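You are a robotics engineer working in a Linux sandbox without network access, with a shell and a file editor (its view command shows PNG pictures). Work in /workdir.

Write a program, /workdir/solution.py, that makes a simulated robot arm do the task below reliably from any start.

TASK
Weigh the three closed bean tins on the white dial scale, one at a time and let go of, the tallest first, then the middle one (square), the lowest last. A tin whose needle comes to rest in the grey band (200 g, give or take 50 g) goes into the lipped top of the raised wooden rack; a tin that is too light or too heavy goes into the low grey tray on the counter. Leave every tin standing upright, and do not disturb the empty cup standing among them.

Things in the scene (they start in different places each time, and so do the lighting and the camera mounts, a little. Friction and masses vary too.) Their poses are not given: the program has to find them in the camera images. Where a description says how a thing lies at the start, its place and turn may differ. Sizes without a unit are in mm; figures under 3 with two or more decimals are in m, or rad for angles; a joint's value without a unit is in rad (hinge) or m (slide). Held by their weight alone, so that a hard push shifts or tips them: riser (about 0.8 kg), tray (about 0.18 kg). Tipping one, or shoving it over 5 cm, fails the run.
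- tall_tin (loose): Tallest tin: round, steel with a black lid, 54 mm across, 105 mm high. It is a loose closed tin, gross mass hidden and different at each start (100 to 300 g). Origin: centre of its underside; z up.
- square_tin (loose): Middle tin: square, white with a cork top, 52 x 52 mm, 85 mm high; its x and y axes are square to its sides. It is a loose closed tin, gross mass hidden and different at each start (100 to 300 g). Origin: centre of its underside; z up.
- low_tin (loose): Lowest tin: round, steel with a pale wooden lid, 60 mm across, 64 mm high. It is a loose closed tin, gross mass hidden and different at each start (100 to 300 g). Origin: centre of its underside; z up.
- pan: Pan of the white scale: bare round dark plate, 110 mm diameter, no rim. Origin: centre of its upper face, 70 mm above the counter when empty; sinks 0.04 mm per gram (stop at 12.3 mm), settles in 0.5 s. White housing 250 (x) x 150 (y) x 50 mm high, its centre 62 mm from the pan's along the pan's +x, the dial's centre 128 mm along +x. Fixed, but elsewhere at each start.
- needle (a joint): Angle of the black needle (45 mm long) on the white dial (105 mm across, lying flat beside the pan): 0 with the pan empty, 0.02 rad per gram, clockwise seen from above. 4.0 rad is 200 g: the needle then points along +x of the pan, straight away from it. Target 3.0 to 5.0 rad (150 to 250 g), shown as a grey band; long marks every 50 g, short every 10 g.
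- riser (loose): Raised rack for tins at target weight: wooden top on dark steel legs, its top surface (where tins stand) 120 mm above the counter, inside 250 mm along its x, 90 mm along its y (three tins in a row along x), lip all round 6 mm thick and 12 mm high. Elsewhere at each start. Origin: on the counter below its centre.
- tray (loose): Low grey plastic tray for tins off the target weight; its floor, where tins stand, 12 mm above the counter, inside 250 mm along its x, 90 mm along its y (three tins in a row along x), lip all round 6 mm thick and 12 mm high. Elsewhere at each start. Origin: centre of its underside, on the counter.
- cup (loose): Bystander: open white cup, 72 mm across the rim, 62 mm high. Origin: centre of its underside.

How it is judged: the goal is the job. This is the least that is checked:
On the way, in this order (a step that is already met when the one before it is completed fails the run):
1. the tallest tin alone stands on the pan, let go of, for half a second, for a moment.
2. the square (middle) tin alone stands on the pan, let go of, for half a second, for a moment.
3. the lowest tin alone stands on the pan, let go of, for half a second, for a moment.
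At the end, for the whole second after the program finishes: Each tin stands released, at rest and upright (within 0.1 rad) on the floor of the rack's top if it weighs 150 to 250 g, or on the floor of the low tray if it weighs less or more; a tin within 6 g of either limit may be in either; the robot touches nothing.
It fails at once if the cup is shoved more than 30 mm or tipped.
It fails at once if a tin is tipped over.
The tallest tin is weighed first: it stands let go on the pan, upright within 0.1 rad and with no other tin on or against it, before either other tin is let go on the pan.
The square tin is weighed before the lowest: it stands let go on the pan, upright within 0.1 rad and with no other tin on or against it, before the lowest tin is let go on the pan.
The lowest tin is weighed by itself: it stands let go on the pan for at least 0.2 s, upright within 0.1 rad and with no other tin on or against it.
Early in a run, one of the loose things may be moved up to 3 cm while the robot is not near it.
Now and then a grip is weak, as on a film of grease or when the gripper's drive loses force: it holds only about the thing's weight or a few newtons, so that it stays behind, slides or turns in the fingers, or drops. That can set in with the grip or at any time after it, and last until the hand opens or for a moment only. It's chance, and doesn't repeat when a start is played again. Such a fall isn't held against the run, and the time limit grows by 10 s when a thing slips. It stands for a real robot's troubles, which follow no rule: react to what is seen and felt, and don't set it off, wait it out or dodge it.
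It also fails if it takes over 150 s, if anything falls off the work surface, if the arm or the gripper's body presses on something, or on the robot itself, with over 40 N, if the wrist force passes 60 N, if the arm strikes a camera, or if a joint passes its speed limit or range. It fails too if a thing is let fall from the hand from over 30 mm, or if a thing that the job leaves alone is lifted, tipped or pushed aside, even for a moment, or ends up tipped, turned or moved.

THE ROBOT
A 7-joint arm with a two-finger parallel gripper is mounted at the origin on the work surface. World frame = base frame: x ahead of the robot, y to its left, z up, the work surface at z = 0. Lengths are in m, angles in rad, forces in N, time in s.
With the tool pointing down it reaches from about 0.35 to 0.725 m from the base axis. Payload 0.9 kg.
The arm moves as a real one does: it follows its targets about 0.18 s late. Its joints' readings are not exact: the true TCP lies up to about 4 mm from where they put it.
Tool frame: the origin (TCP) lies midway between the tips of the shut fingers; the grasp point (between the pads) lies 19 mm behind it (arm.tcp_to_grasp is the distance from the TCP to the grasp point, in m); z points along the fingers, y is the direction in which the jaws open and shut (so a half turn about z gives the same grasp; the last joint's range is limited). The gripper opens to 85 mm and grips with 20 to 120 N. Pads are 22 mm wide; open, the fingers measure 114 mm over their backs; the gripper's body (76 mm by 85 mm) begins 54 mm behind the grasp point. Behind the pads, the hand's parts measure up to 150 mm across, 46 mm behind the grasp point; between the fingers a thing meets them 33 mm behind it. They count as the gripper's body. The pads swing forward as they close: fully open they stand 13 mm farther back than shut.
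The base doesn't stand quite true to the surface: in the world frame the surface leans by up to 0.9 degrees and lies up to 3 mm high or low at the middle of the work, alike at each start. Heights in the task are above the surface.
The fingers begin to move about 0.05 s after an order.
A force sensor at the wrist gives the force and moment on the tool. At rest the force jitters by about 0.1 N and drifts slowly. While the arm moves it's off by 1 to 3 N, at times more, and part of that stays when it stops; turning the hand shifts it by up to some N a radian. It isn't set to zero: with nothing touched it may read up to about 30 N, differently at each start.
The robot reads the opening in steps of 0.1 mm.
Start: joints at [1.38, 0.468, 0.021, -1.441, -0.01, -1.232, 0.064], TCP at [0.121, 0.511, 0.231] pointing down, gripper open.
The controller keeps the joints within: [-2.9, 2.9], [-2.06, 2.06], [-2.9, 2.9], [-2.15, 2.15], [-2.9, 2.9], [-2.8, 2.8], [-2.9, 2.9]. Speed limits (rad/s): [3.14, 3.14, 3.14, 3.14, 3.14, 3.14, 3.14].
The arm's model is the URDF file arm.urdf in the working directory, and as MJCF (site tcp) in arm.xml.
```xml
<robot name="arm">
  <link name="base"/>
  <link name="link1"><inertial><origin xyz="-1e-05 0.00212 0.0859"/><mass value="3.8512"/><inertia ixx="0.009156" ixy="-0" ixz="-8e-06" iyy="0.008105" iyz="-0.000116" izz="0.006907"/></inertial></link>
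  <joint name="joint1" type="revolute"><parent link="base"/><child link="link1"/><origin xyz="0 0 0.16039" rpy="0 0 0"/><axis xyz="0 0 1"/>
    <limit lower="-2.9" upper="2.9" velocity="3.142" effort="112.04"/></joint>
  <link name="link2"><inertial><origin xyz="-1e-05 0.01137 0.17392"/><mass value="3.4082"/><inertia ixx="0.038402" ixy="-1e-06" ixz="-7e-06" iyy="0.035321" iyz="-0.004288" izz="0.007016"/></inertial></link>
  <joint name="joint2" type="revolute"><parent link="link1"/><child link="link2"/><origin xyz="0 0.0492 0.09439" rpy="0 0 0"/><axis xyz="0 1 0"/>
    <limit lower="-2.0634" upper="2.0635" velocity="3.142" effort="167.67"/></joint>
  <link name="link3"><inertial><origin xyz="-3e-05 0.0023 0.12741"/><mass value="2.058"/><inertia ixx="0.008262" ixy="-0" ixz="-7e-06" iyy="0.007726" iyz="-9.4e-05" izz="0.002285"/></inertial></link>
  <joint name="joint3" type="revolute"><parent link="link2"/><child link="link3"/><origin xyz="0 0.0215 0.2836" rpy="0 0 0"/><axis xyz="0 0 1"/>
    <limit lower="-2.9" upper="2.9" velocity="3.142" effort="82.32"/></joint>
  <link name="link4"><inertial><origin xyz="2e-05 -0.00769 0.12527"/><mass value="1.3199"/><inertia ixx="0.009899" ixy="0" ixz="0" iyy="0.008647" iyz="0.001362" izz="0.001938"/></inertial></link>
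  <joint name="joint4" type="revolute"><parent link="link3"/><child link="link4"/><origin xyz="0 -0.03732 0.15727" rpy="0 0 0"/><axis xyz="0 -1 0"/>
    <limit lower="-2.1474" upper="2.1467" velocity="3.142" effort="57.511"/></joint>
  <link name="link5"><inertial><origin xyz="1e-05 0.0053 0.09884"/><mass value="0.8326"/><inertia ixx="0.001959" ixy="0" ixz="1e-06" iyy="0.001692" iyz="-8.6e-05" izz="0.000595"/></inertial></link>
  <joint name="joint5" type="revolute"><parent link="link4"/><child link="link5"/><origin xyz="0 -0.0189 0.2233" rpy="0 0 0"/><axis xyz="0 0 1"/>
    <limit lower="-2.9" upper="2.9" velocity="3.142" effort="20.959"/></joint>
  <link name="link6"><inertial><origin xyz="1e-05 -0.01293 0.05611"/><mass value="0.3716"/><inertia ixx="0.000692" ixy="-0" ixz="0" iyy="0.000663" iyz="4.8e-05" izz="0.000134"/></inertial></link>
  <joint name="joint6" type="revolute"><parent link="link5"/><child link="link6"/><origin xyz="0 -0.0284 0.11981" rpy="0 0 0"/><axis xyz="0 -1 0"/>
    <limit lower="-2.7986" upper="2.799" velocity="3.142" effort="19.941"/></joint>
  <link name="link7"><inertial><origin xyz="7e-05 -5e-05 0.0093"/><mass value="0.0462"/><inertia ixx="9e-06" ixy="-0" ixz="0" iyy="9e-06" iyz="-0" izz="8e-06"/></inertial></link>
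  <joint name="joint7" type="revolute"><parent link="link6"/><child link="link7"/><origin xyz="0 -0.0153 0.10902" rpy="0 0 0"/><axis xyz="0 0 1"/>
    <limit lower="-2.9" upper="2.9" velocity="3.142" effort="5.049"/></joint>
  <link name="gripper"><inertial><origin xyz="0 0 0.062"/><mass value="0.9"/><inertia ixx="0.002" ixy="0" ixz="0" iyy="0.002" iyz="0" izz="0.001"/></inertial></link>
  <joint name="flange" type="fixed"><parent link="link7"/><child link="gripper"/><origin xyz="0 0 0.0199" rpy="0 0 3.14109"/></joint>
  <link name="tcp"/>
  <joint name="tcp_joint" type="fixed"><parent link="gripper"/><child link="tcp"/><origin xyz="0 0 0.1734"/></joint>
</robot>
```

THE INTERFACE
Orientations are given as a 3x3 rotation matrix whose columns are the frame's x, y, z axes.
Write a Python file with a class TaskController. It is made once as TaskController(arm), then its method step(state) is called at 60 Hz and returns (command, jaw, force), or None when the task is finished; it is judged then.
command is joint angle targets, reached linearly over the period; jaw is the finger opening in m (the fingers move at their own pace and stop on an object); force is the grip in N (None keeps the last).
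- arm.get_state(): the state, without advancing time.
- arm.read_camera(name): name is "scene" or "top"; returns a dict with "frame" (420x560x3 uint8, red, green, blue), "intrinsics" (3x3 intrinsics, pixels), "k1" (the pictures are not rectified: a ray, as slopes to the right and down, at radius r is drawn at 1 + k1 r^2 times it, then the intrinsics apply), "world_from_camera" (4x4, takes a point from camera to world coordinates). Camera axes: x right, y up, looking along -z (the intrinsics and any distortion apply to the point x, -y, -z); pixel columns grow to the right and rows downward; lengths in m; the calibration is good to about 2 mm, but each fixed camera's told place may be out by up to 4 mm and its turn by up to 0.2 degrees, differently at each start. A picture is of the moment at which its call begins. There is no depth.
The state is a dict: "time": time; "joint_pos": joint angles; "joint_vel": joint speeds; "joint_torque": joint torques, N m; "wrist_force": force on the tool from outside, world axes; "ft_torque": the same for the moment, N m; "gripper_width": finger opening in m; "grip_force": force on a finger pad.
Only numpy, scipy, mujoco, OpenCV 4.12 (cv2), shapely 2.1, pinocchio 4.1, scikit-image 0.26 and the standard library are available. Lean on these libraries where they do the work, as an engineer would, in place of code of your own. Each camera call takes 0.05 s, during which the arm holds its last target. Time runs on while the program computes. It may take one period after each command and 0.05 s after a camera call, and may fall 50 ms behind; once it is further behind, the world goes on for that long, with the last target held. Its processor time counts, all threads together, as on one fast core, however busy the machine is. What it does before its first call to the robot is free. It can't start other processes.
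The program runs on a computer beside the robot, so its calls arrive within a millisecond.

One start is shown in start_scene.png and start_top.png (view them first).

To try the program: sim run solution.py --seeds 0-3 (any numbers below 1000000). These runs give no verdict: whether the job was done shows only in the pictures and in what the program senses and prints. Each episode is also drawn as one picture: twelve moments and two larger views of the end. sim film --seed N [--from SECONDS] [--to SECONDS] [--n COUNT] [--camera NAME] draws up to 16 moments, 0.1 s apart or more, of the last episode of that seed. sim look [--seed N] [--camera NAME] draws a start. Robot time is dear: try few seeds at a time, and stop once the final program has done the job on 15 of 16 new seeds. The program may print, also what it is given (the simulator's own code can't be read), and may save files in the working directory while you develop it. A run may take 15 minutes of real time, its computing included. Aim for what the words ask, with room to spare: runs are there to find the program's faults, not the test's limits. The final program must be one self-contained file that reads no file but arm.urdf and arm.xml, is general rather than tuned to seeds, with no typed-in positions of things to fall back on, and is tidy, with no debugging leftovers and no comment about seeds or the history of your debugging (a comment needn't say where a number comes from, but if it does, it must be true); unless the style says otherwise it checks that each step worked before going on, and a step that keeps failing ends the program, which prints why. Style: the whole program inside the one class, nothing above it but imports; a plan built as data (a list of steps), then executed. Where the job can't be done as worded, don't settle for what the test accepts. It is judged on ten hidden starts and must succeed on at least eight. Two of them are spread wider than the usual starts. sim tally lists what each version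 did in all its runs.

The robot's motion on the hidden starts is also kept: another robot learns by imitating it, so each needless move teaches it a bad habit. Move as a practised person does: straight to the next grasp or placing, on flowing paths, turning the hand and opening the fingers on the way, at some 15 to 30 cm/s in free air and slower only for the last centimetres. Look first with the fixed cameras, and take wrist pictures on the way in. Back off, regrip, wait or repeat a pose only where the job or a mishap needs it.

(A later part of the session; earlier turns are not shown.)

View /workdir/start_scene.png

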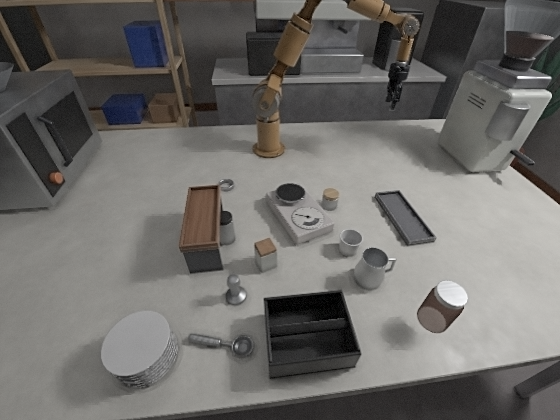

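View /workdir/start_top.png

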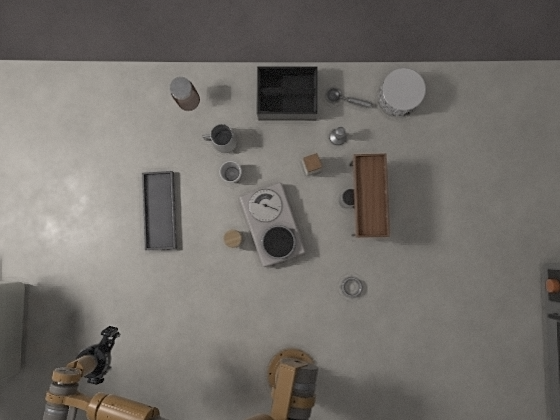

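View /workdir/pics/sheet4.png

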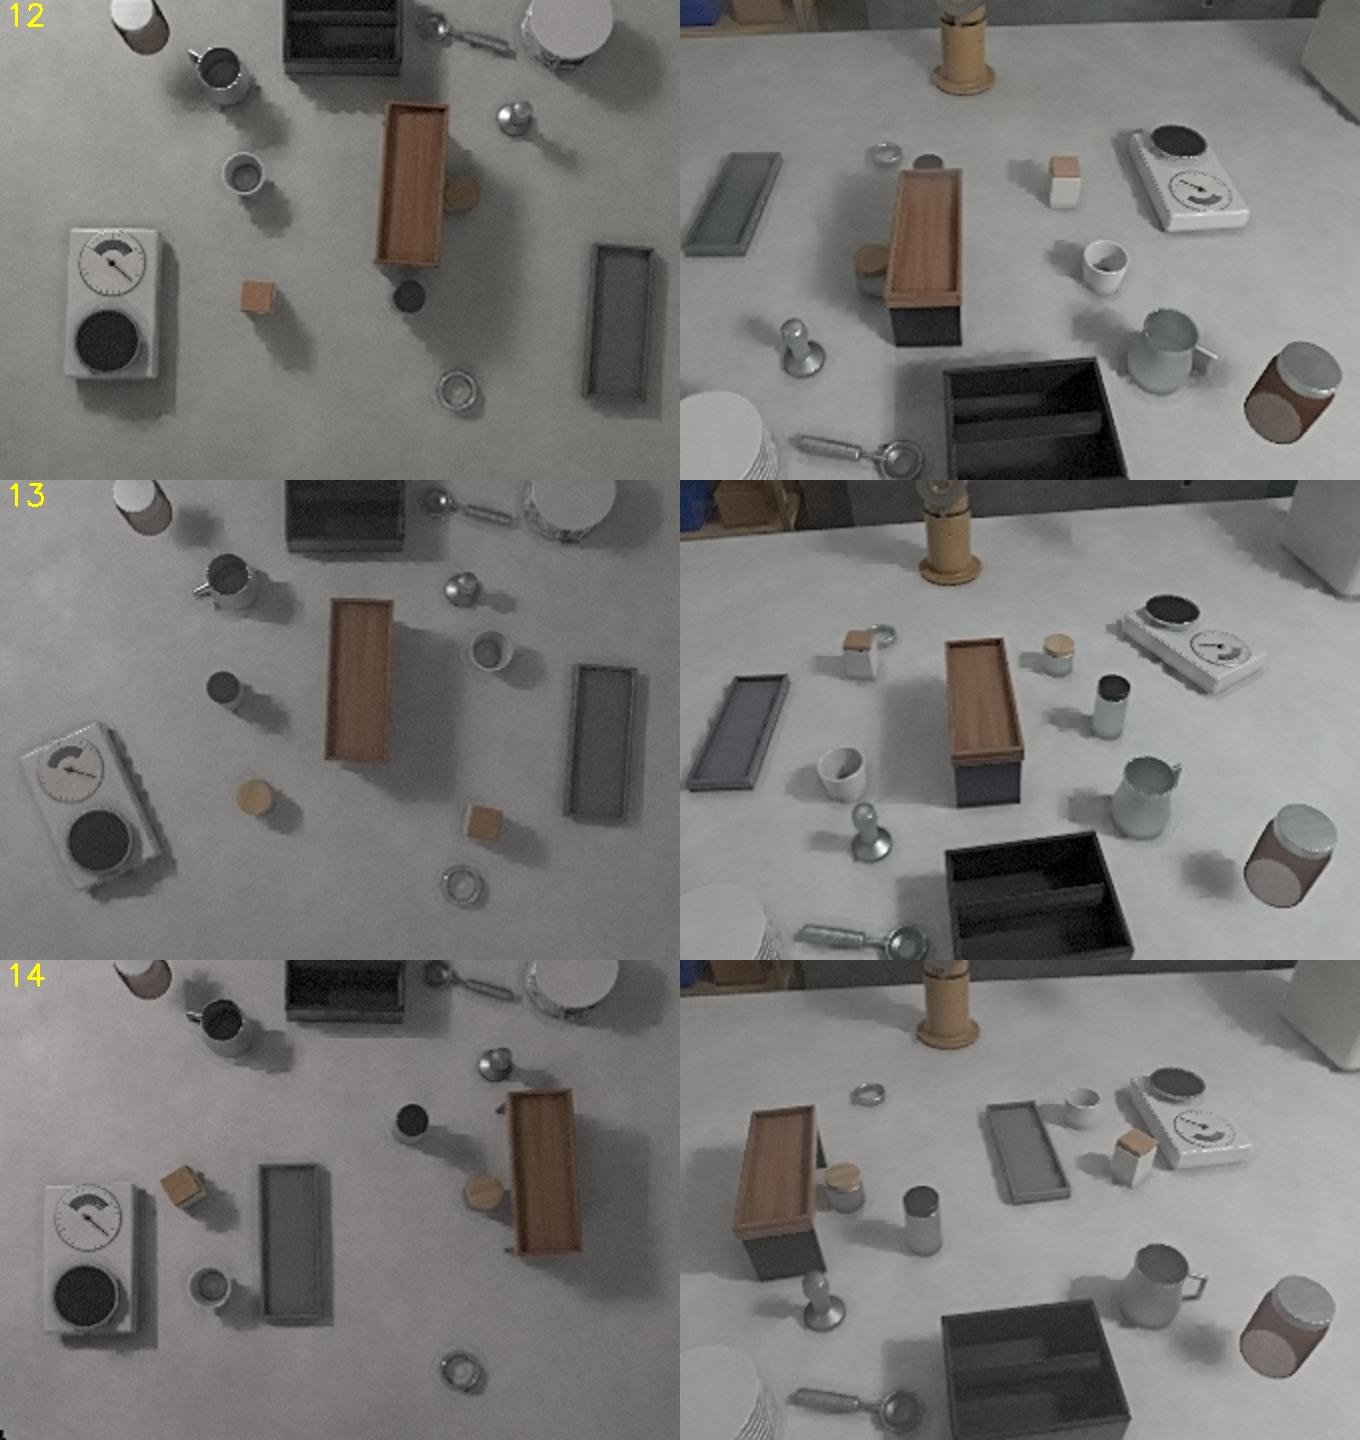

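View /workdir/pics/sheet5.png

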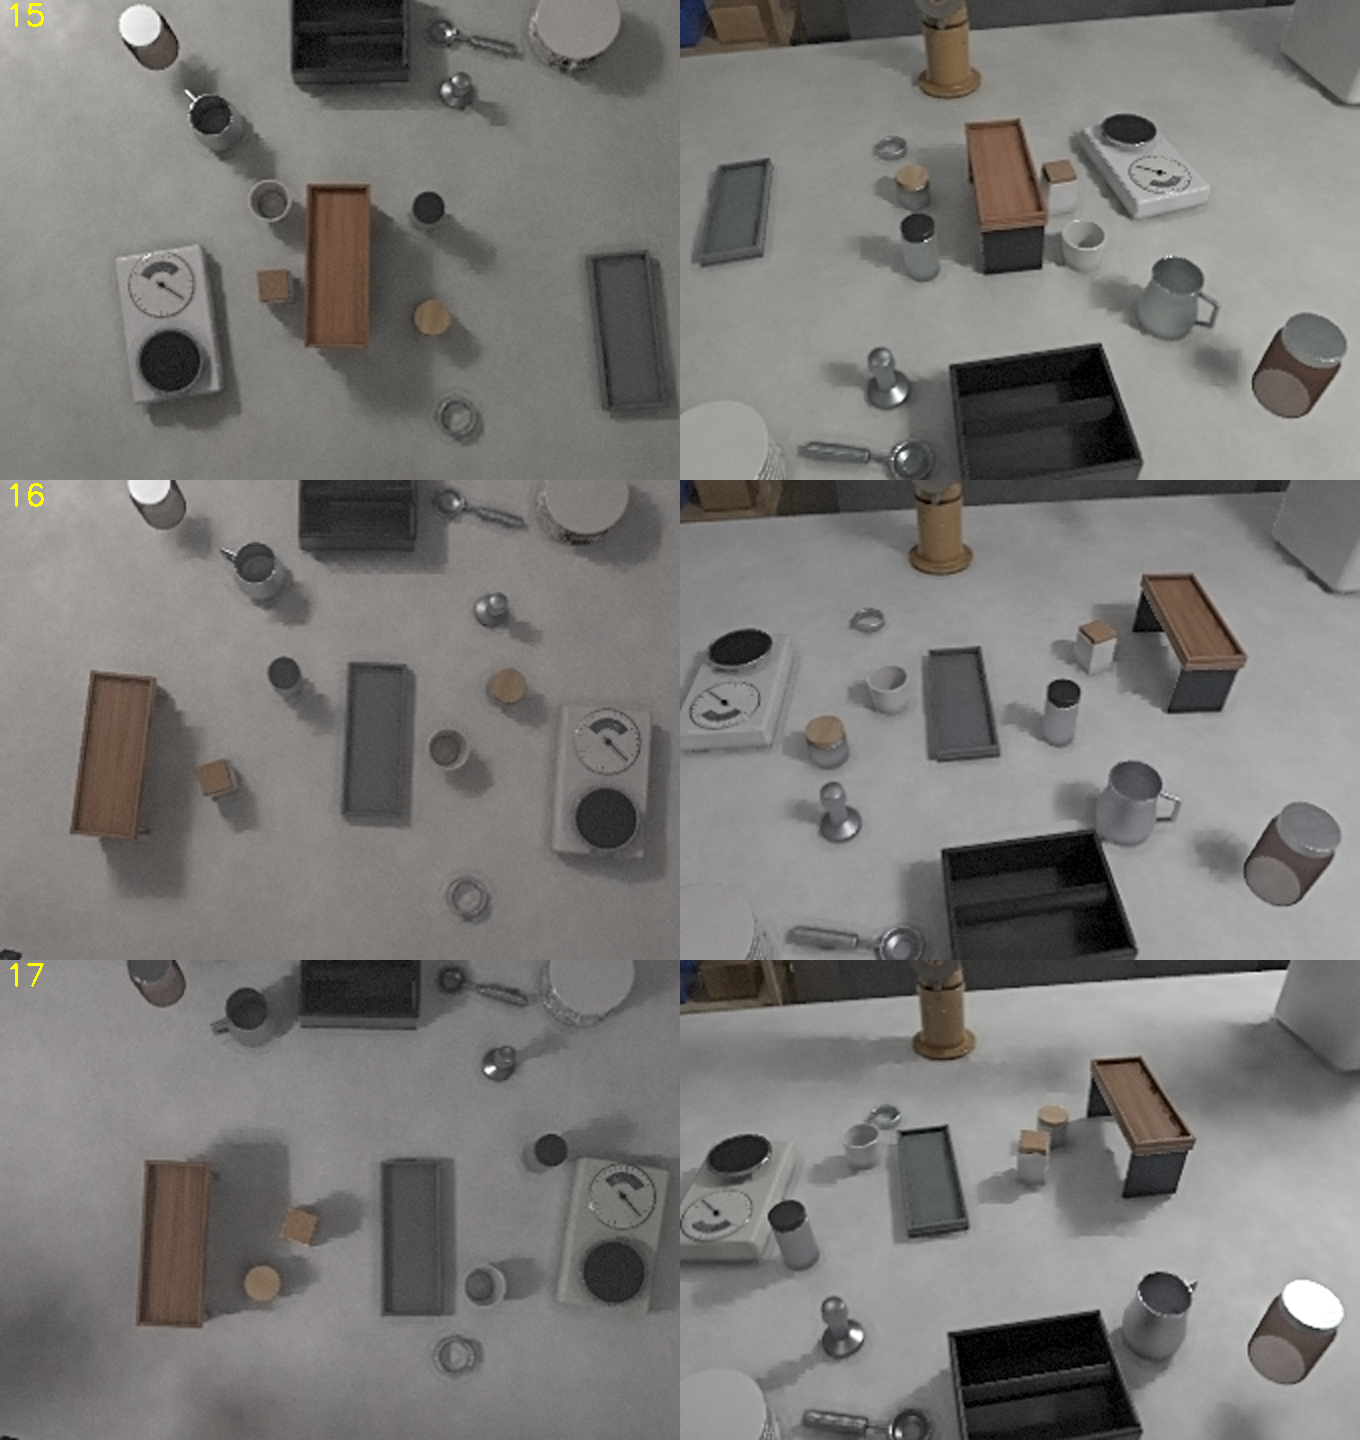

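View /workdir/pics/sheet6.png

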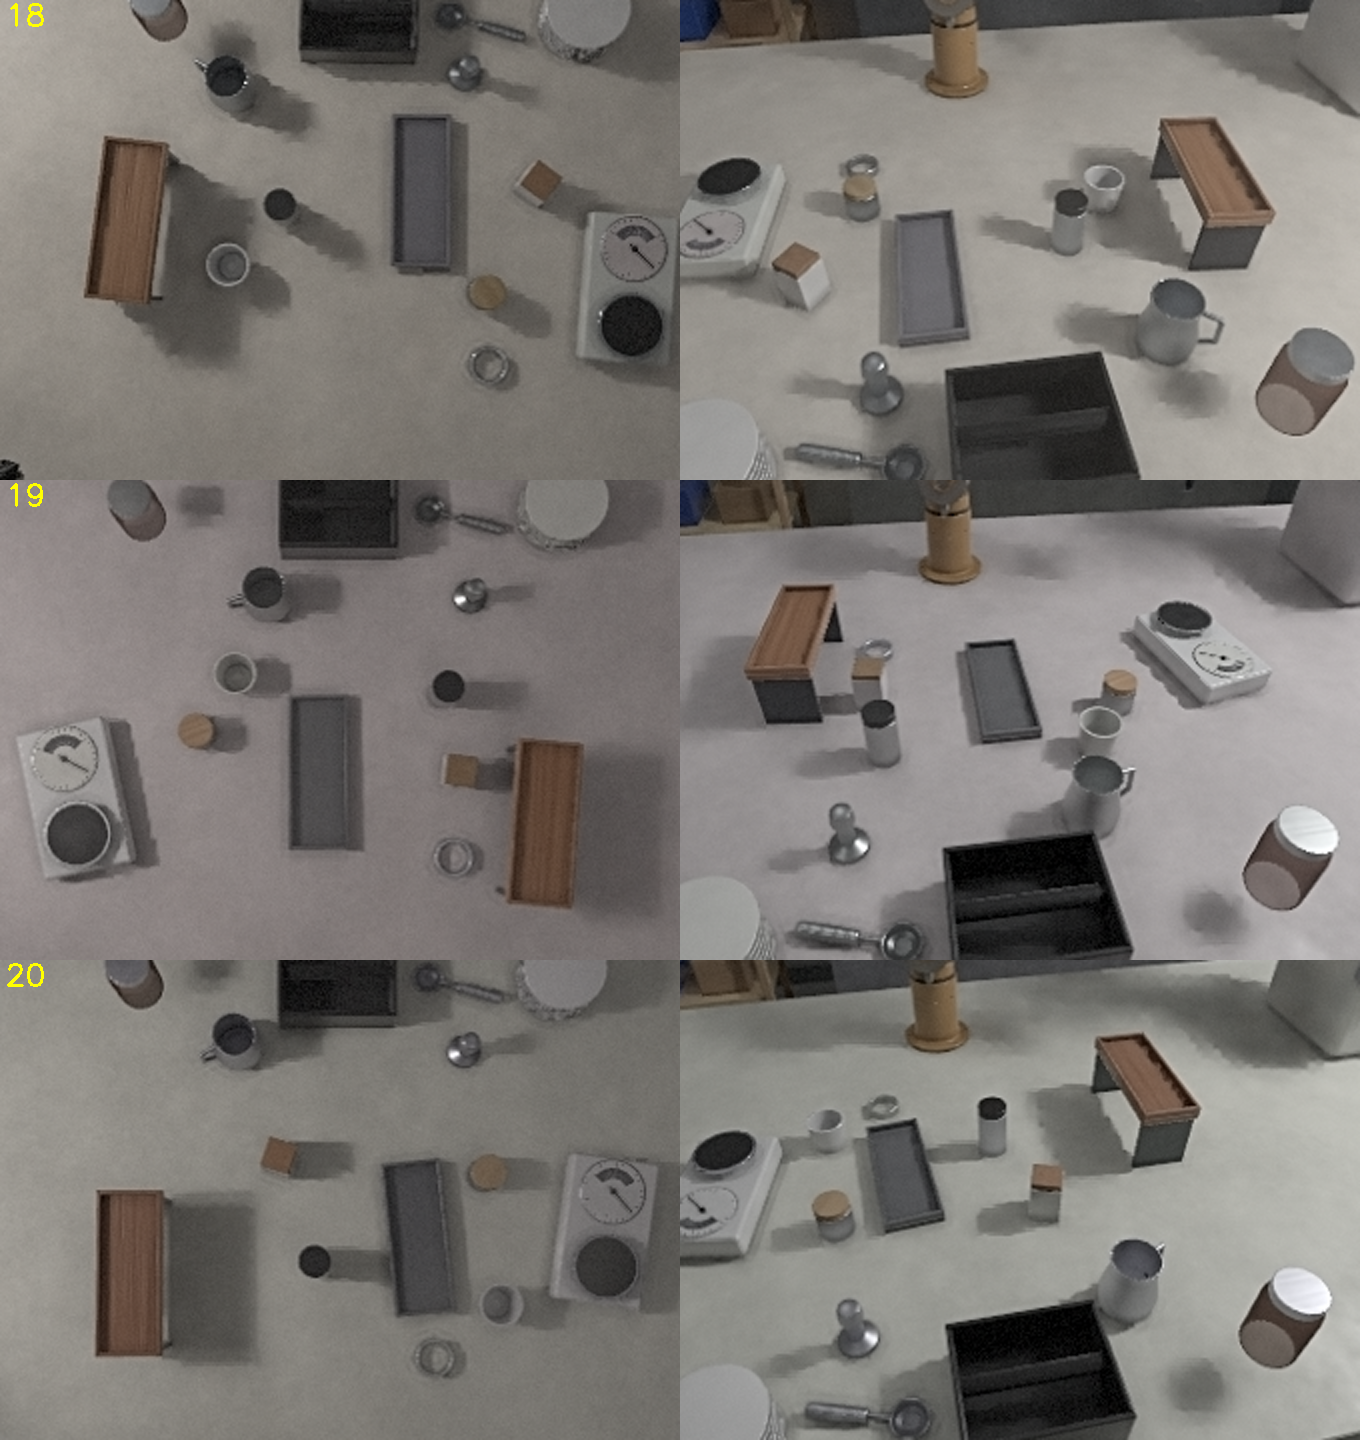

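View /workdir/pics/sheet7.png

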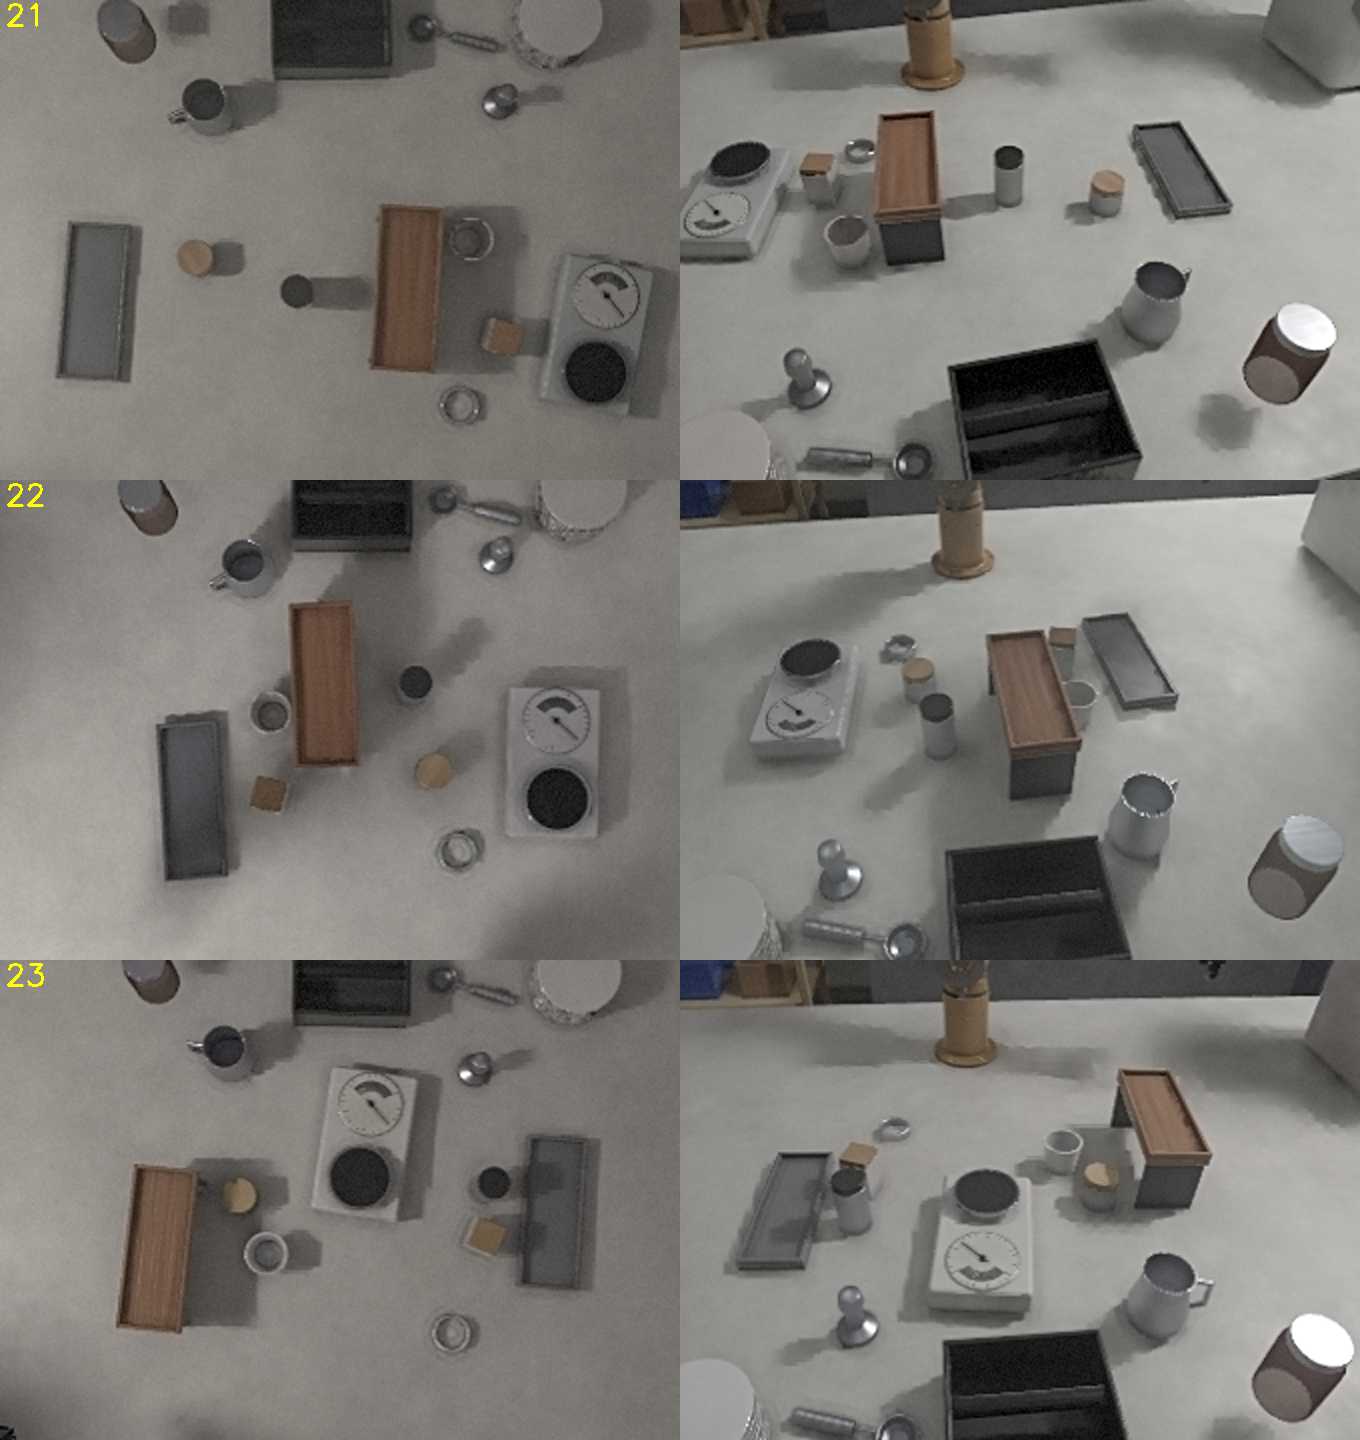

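```bash
cd /workdir; cat > dev/zoom.py <<'E'
import pickle,sys,cv2,numpy as np
L=[(8,'scene',350,140),(1,'scene',275,140),(1,'top',215,175),(12,'top',275,150),(3,'scene',235,185),(3,'top',260,170)]
ims=[]
for i,c,x,y in L:
    d=pickle.load(open('data/cap_%03d.pkl'%i,'rb'))
    f=(d[c]['frame'].astype(float)+d[c+'2']['frame'])/2
    print(np.std(d[c]['frame'].astype(float)-d[c+'2']['frame'])/2**.5)
    ims.append(cv2.resize(np.clip(f[y:y+100,x:x+90]*1.3,0,255).astype('uint8'),None,fx=6,fy=6,interpolation=cv2.INTER_CUBIC))
cv2.imwrite('pics/z.png',np.vstack([np.hstack(ims[:3]),np.hstack(ims[3:])])[:,:,::-1])
E
python dev/zoom.py; sim film --seed 0 --n 2
```

View /workdir/pics/z.png

```text
1.6984263907436026
1.7564631776702708
2.1126523215585826
2.064704076373902
1.7898082083373912
2.1498875682649765
picture: /workdir/pics/part_0_0.png
```

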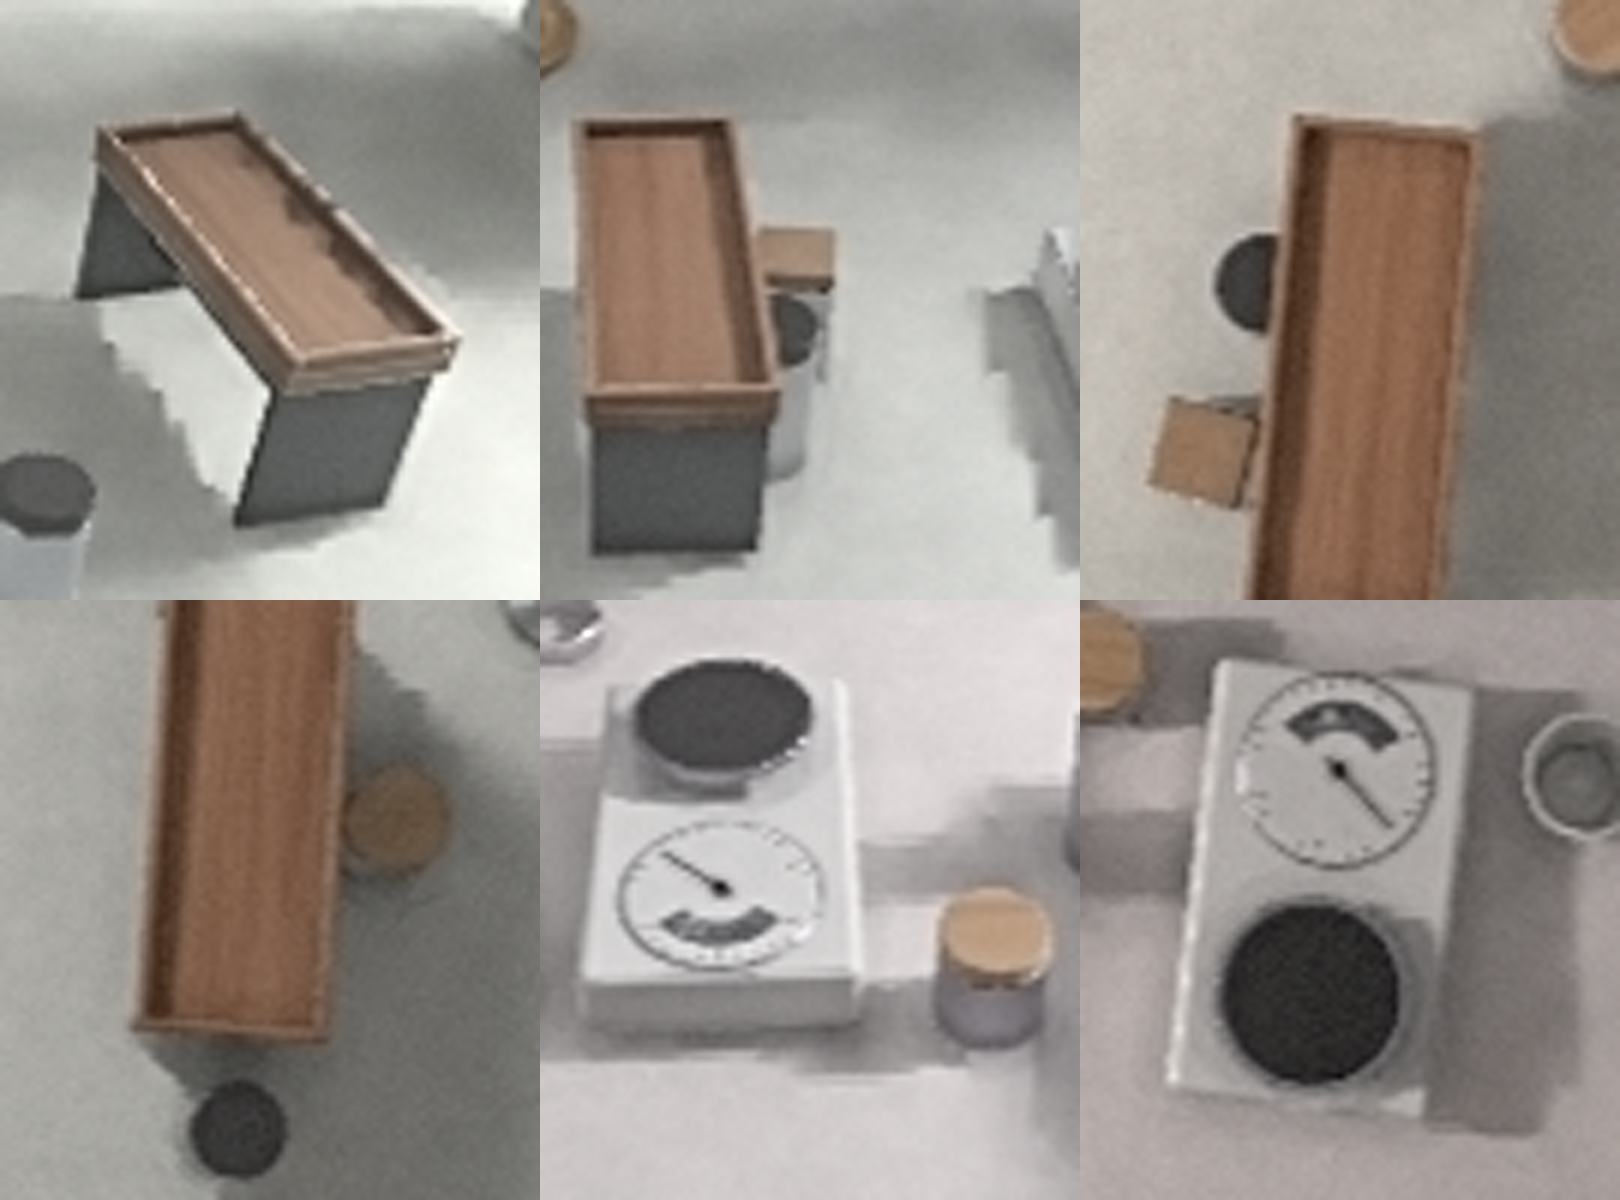

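```bash
cd /workdir; mkdir -p looks; time (seq 100 219 | xargs -P 3 -I{} sim look --seed {} --camera top >/dev/null); mv pics/look_1??.png pics/look_2??.png looks/; ls looks | wc -l
cat > dev/racks.py <<'E'
import cv2,glob,numpy as np
ims=[]
for f in sorted(glob.glob('looks/*.png')):
    im=cv2.imread(f); x=im.astype('f')
    W=(x[...,2]-x[...,0])/(x.sum(2)+10); W-=np.median(W)
    m=(W>.08).astype('uint8'); m[330:]=0
    m=cv2.morphologyEx(m,cv2.MORPH_OPEN,np.ones((21,21)))
    ys,xs=np.nonzero(m); cx,cy=int(xs.mean()),int(ys.mean())
    c=cv2.resize(np.clip(x[cy-60:cy+60,cx-40:cx+40]*1.3,0,255).astype('uint8'),None,fx=1.7,fy=1.7,interpolation=cv2.INTER_CUBIC)
    cv2.putText(c,f[11:14],(2,14),0,.5,(0,255,255),1); ims.append(c)
for k in range(2):
    cv2.imwrite('pics/racks%d.png'%k,np.vstack([np.hstack(ims[k*60+r*12:k*60+r*12+12]) for r in range(5)]))
E
python dev/racks.py
```

View /workdir/pics/racks0.png

View /workdir/pics/racks1.png

```text
23

real	1m40.052s
user	0m3.687s
sys	0m0.862s
mv: cannot stat 'pics/look_2??.png': No such file or directory
Traceback (most recent call last):
  File "/workdir/dev/racks.py", line 12, in <module>
    cv2.imwrite('pics/racks%d.png'%k,np.vstack([np.hstack(ims[k*60+r*12:k*60+r*12+12]) for r in range(5)]))
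                                                ~~~~~~~~~^^^^^^^^^^^^^^^^^^^^^^^^^^^^^
ValueError: need at least one array to concatenate
```

```text
The path /workdir/pics/racks0.png does not exist. Please provide a valid path.
```

```text
The path /workdir/pics/racks1.png does not exist. Please provide a valid path.
```

```bash
cd /workdir; ls looks pics; sim look --seed 150 --camera top
```

```text
looks:
look_100.png
look_101.png
look_102.png
look_103.png
look_104.png
look_105.png
look_106.png
look_107.png
look_108.png
look_109.png
look_110.png
look_111.png
look_112.png
look_113.png
look_114.png
look_115.png
look_116.png
look_117.png
look_118.png
look_119.png
look_120.png
look_121.png
look_122.png

pics:
look_1.png
look_10.png
look_11.png
look_12.png
look_13.png
look_14.png
look_15.png
look_16.png
look_17.png
look_18.png
look_19.png
look_2.png
look_20.png
look_21.png
look_22.png
look_23.png
look_24.png
look_25.png
look_26.png
look_27.png
look_28.png
look_29.png
look_3.png
look_30.png
look_31.png
look_32.png
look_33.png
look_34.png
look_35.png
look_36.png
look_37.png
look_38.png
look_39.png
look_4.png
look_40.png
look_41.png
look_42.png
look_43.png
look_44.png
look_45.png
look_46.png
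look_47.png
look_48.png
look_49.png
look_5.png
look_50.png
look_51.png
look_52.png
look_53.png
look_54.png
look_55.png
look_56.png
look_57.png
look_58.png
look_59.png
look_6.png
look_60.png
look_61.png
look_62.png
look_63.png
look_64.png
look_65.png
look_66.png
look_67.png
look_68.png
look_69.png
look_7.png
look_70.png
look_71.png
look_72.png
look_73.png
look_74.png
look_75.png
look_76.png
look_77.png
look_78.png
look_79.png
look_8.png
look_80.png
look_81.png
look_82.png
look_83.png
look_84.png
look_85.png
look_86.png
look_87.png
look_88.png
look_89.png
look_9.png
look_90.png
look_91.png
look_92.png
look_93.png
look_94.png
look_95.png
look_96.png
look_97.png
look_98.png
look_99.png
part_0_0.png
sheet0.png
sheet1.png
sheet2.png
sheet3.png
sheet4.png
sheet5.png
sheet6.png
sheet7.png
z.png
picture: /workdir/pics/look_123.png
```

```bash
cd /workdir; for n in $(seq 3 99); do mv pics/look_$n.png looks/look_$(printf %03d $n).png; done; python dev/racks.py
```

View /workdir/pics/racks0.png

View /workdir/pics/racks1.png

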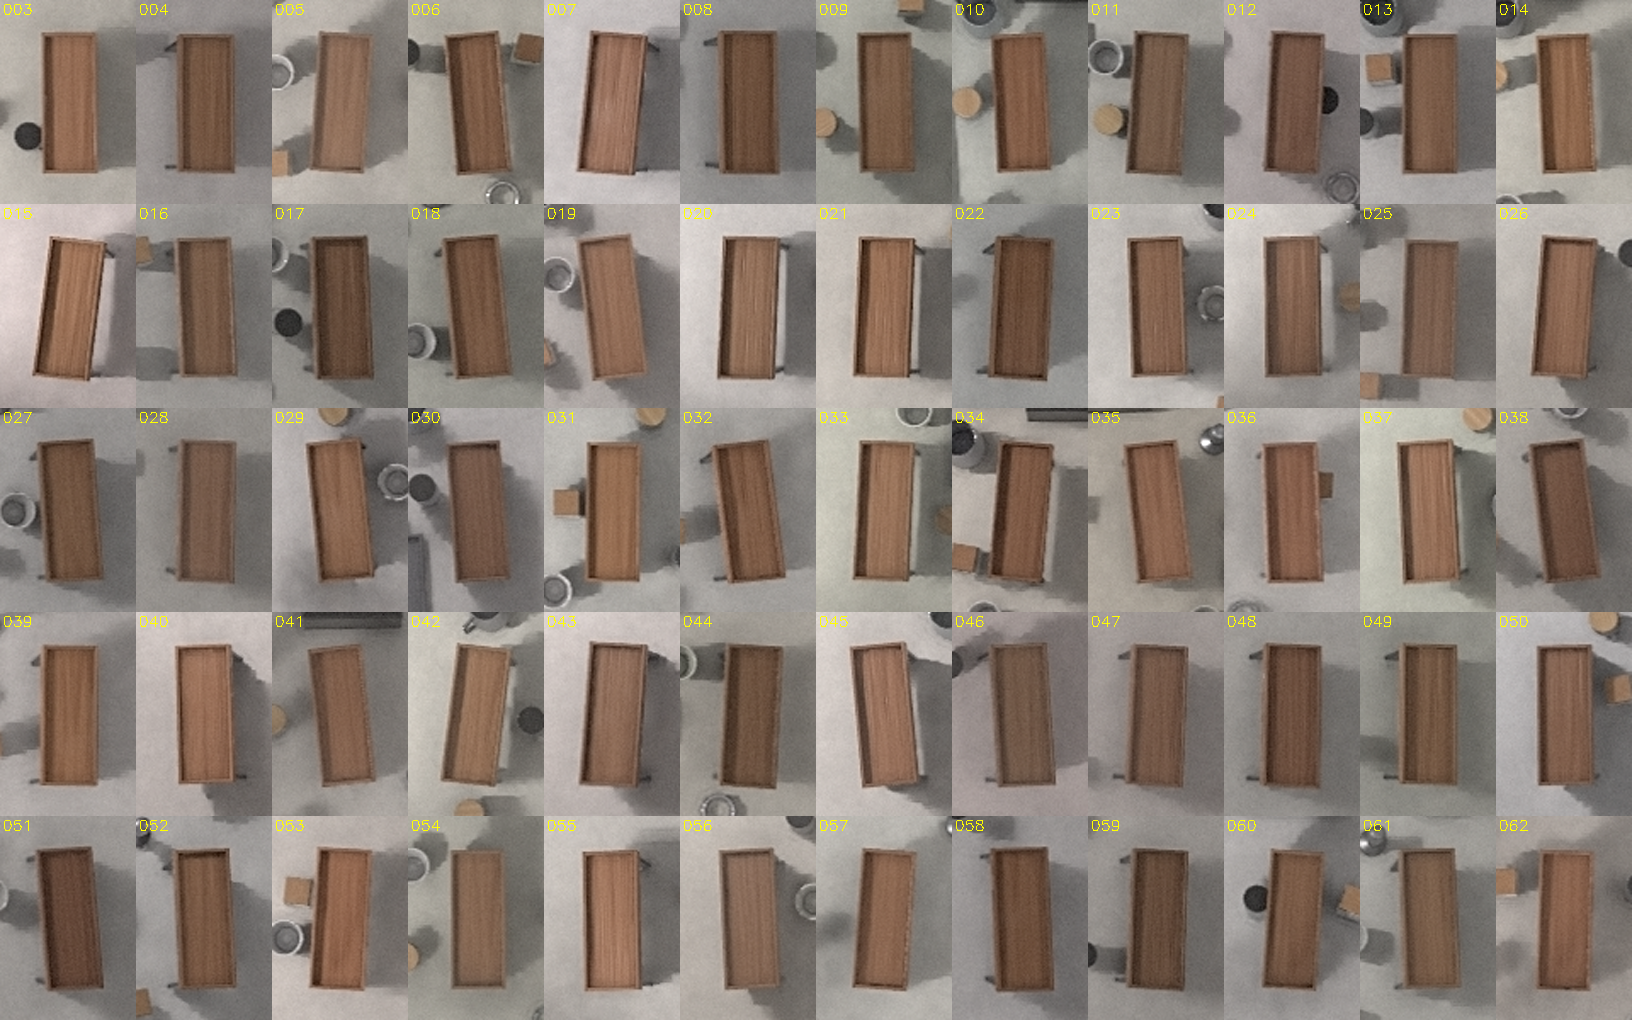

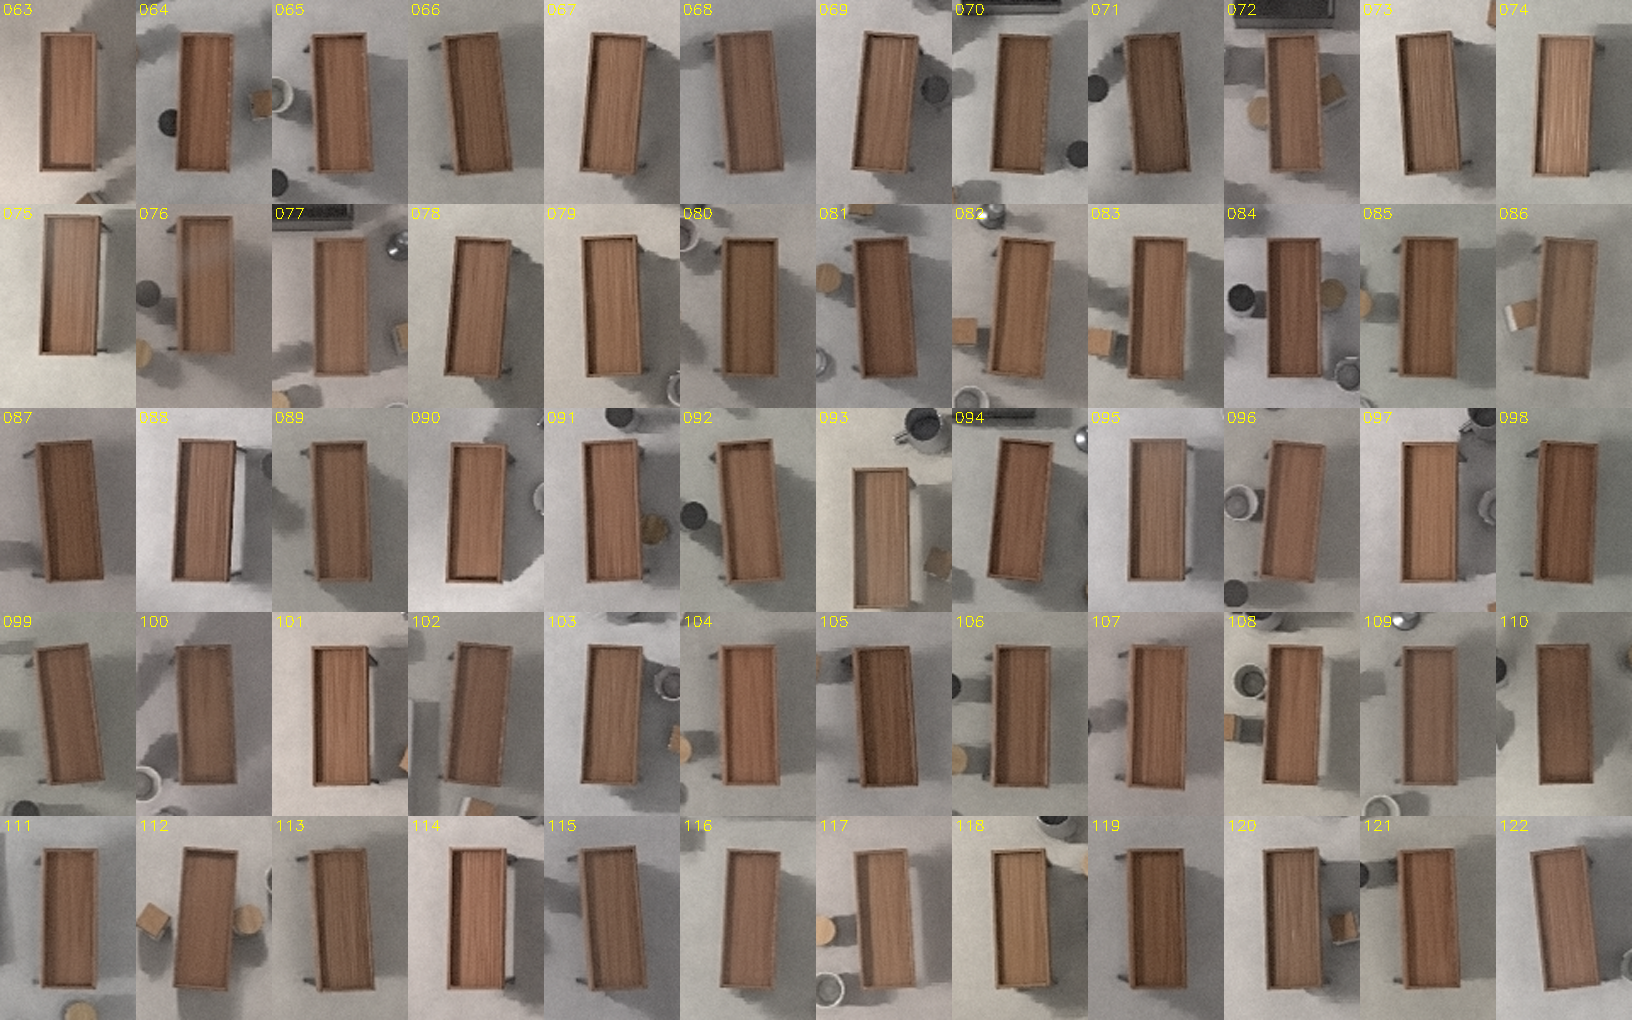

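```bash
cd /workdir; python -c "
import mujoco,scipy,numpy;print(mujoco.__version__,scipy.__version__,numpy.__version__)"
cat > dev/avg.py <<'E'
import pickle,cv2,numpy as np,glob
def proj(c,P):
    T=c['world_from_camera']; p=(P-T[:3,3])@T[:3,:3]; u=p[...,0]/-p[...,2]; v=p[...,1]/p[...,2]
    s=1+c['k1']*(u*u+v*v); K=c['intrinsics']
    return np.stack([K[0,0]*u*s+K[0,2],K[1,1]*v*s+K[1,2]],-1).astype('f')
def bev(c,img,pose,h,ax,ay,step,interp=cv2.INTER_LINEAR):
    X,Y=np.meshgrid(np.arange(-ax,ax+1e-9,step),np.arange(-ay,ay+1e-9,step)); co,si=np.cos(pose[2]),np.sin(pose[2])
    P=np.stack([pose[0]+co*X-si*Y,pose[1]+si*X+co*Y,0*X+h],-1)
    return cv2.remap(img,proj(c,P),None,interp,borderMode=cv2.BORDER_REPLICATE)
acc=[]
for f in sorted(glob.glob('data/cap_*.pkl')):
    d=pickle.load(open(f,'rb')); c=d['top']; im=c['frame'].astype('f'); g=im.mean(2)
    b=bev(c,np.log(g+5),(.5,0,0),.07,.24,.55,.002)
    yy,xx=np.mgrid[-35:36,-35:36]*.002; r=np.hypot(xx,yy)
    k=((r>.054)&(r<.06))/((r>.054)&(r<.06)).sum()-((r<.048)&(r>.04))/((r<.048)&(r>.04)).sum()
    s=cv2.filter2D(b,-1,k.astype('f')); j,i=np.unravel_index(s.argmax(),s.shape); x,y=.26+i*.002,-.55+j*.002
    best=max(np.arange(-.8,.8,.01),key=lambda a:-(bev(c,g,(x+.128*np.cos(a),y+.128*np.sin(a),a),.053,.004,.004,.001).mean()-bev(c,g,(x+.108*np.cos(a),y+.108*np.sin(a),a),.053,.004,.03,.002).mean()))
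    print(f,round(x,3),round(y,3),round(best,2))
    t=bev(c,g,(x+.128*np.cos(best),y+.128*np.sin(best),best),.053,.07,.08,.00025,cv2.INTER_CUBIC)
    p=bev(c,g,(x,y,best),.07,.07,.08,.00025,cv2.INTER_CUBIC)
    acc.append(np.hstack([p,t])/np.median(t))
a=np.median(acc,0); cv2.imwrite('pics/z.png',np.clip(a*210,0,255))
E
python dev/avg.py
```

View /workdir/pics/z.png

```text
3.10.0 1.16.1 2.3.5
data/cap_000.pkl 0.358 0.346 0.2
data/cap_001.pkl 0.442 0.42 -0.09
data/cap_002.pkl 0.534 0.068 0.71
data/cap_003.pkl 0.474 -0.022 -0.12
data/cap_004.pkl 0.4 -0.248 0.1
data/cap_005.pkl 0.356 0.416 0.08
data/cap_006.pkl 0.392 -0.442 -0.06
data/cap_007.pkl 0.398 0.402 -0.09
data/cap_008.pkl 0.354 -0.364 -0.24
data/cap_009.pkl 0.4 0.432 0.15
data/cap_010.pkl 0.452 0.394 0.06
data/cap_011.pkl 0.354 -0.414 -0.35
data/cap_012.pkl 0.39 0.404 -0.01
data/cap_013.pkl 0.358 0.432 0.41
data/cap_014.pkl 0.368 0.44 0.02
data/cap_015.pkl 0.372 0.322 0.13
data/cap_016.pkl 0.388 -0.39 -0.08
data/cap_017.pkl 0.432 -0.396 -0.15
data/cap_018.pkl 0.404 -0.436 -0.07
data/cap_019.pkl 0.374 0.452 0.22
data/cap_020.pkl 0.432 -0.428 -0.16
data/cap_021.pkl 0.344 -0.394 -0.22
data/cap_022.pkl 0.42 -0.308 -0.05
data/cap_023.pkl 0.578 -0.004 -0.14
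[ WARN:0@2.773] global loadsave.cpp:1063 imwrite_ Unsupported depth image for selected encoder is fallbacked to CV_8U.
```

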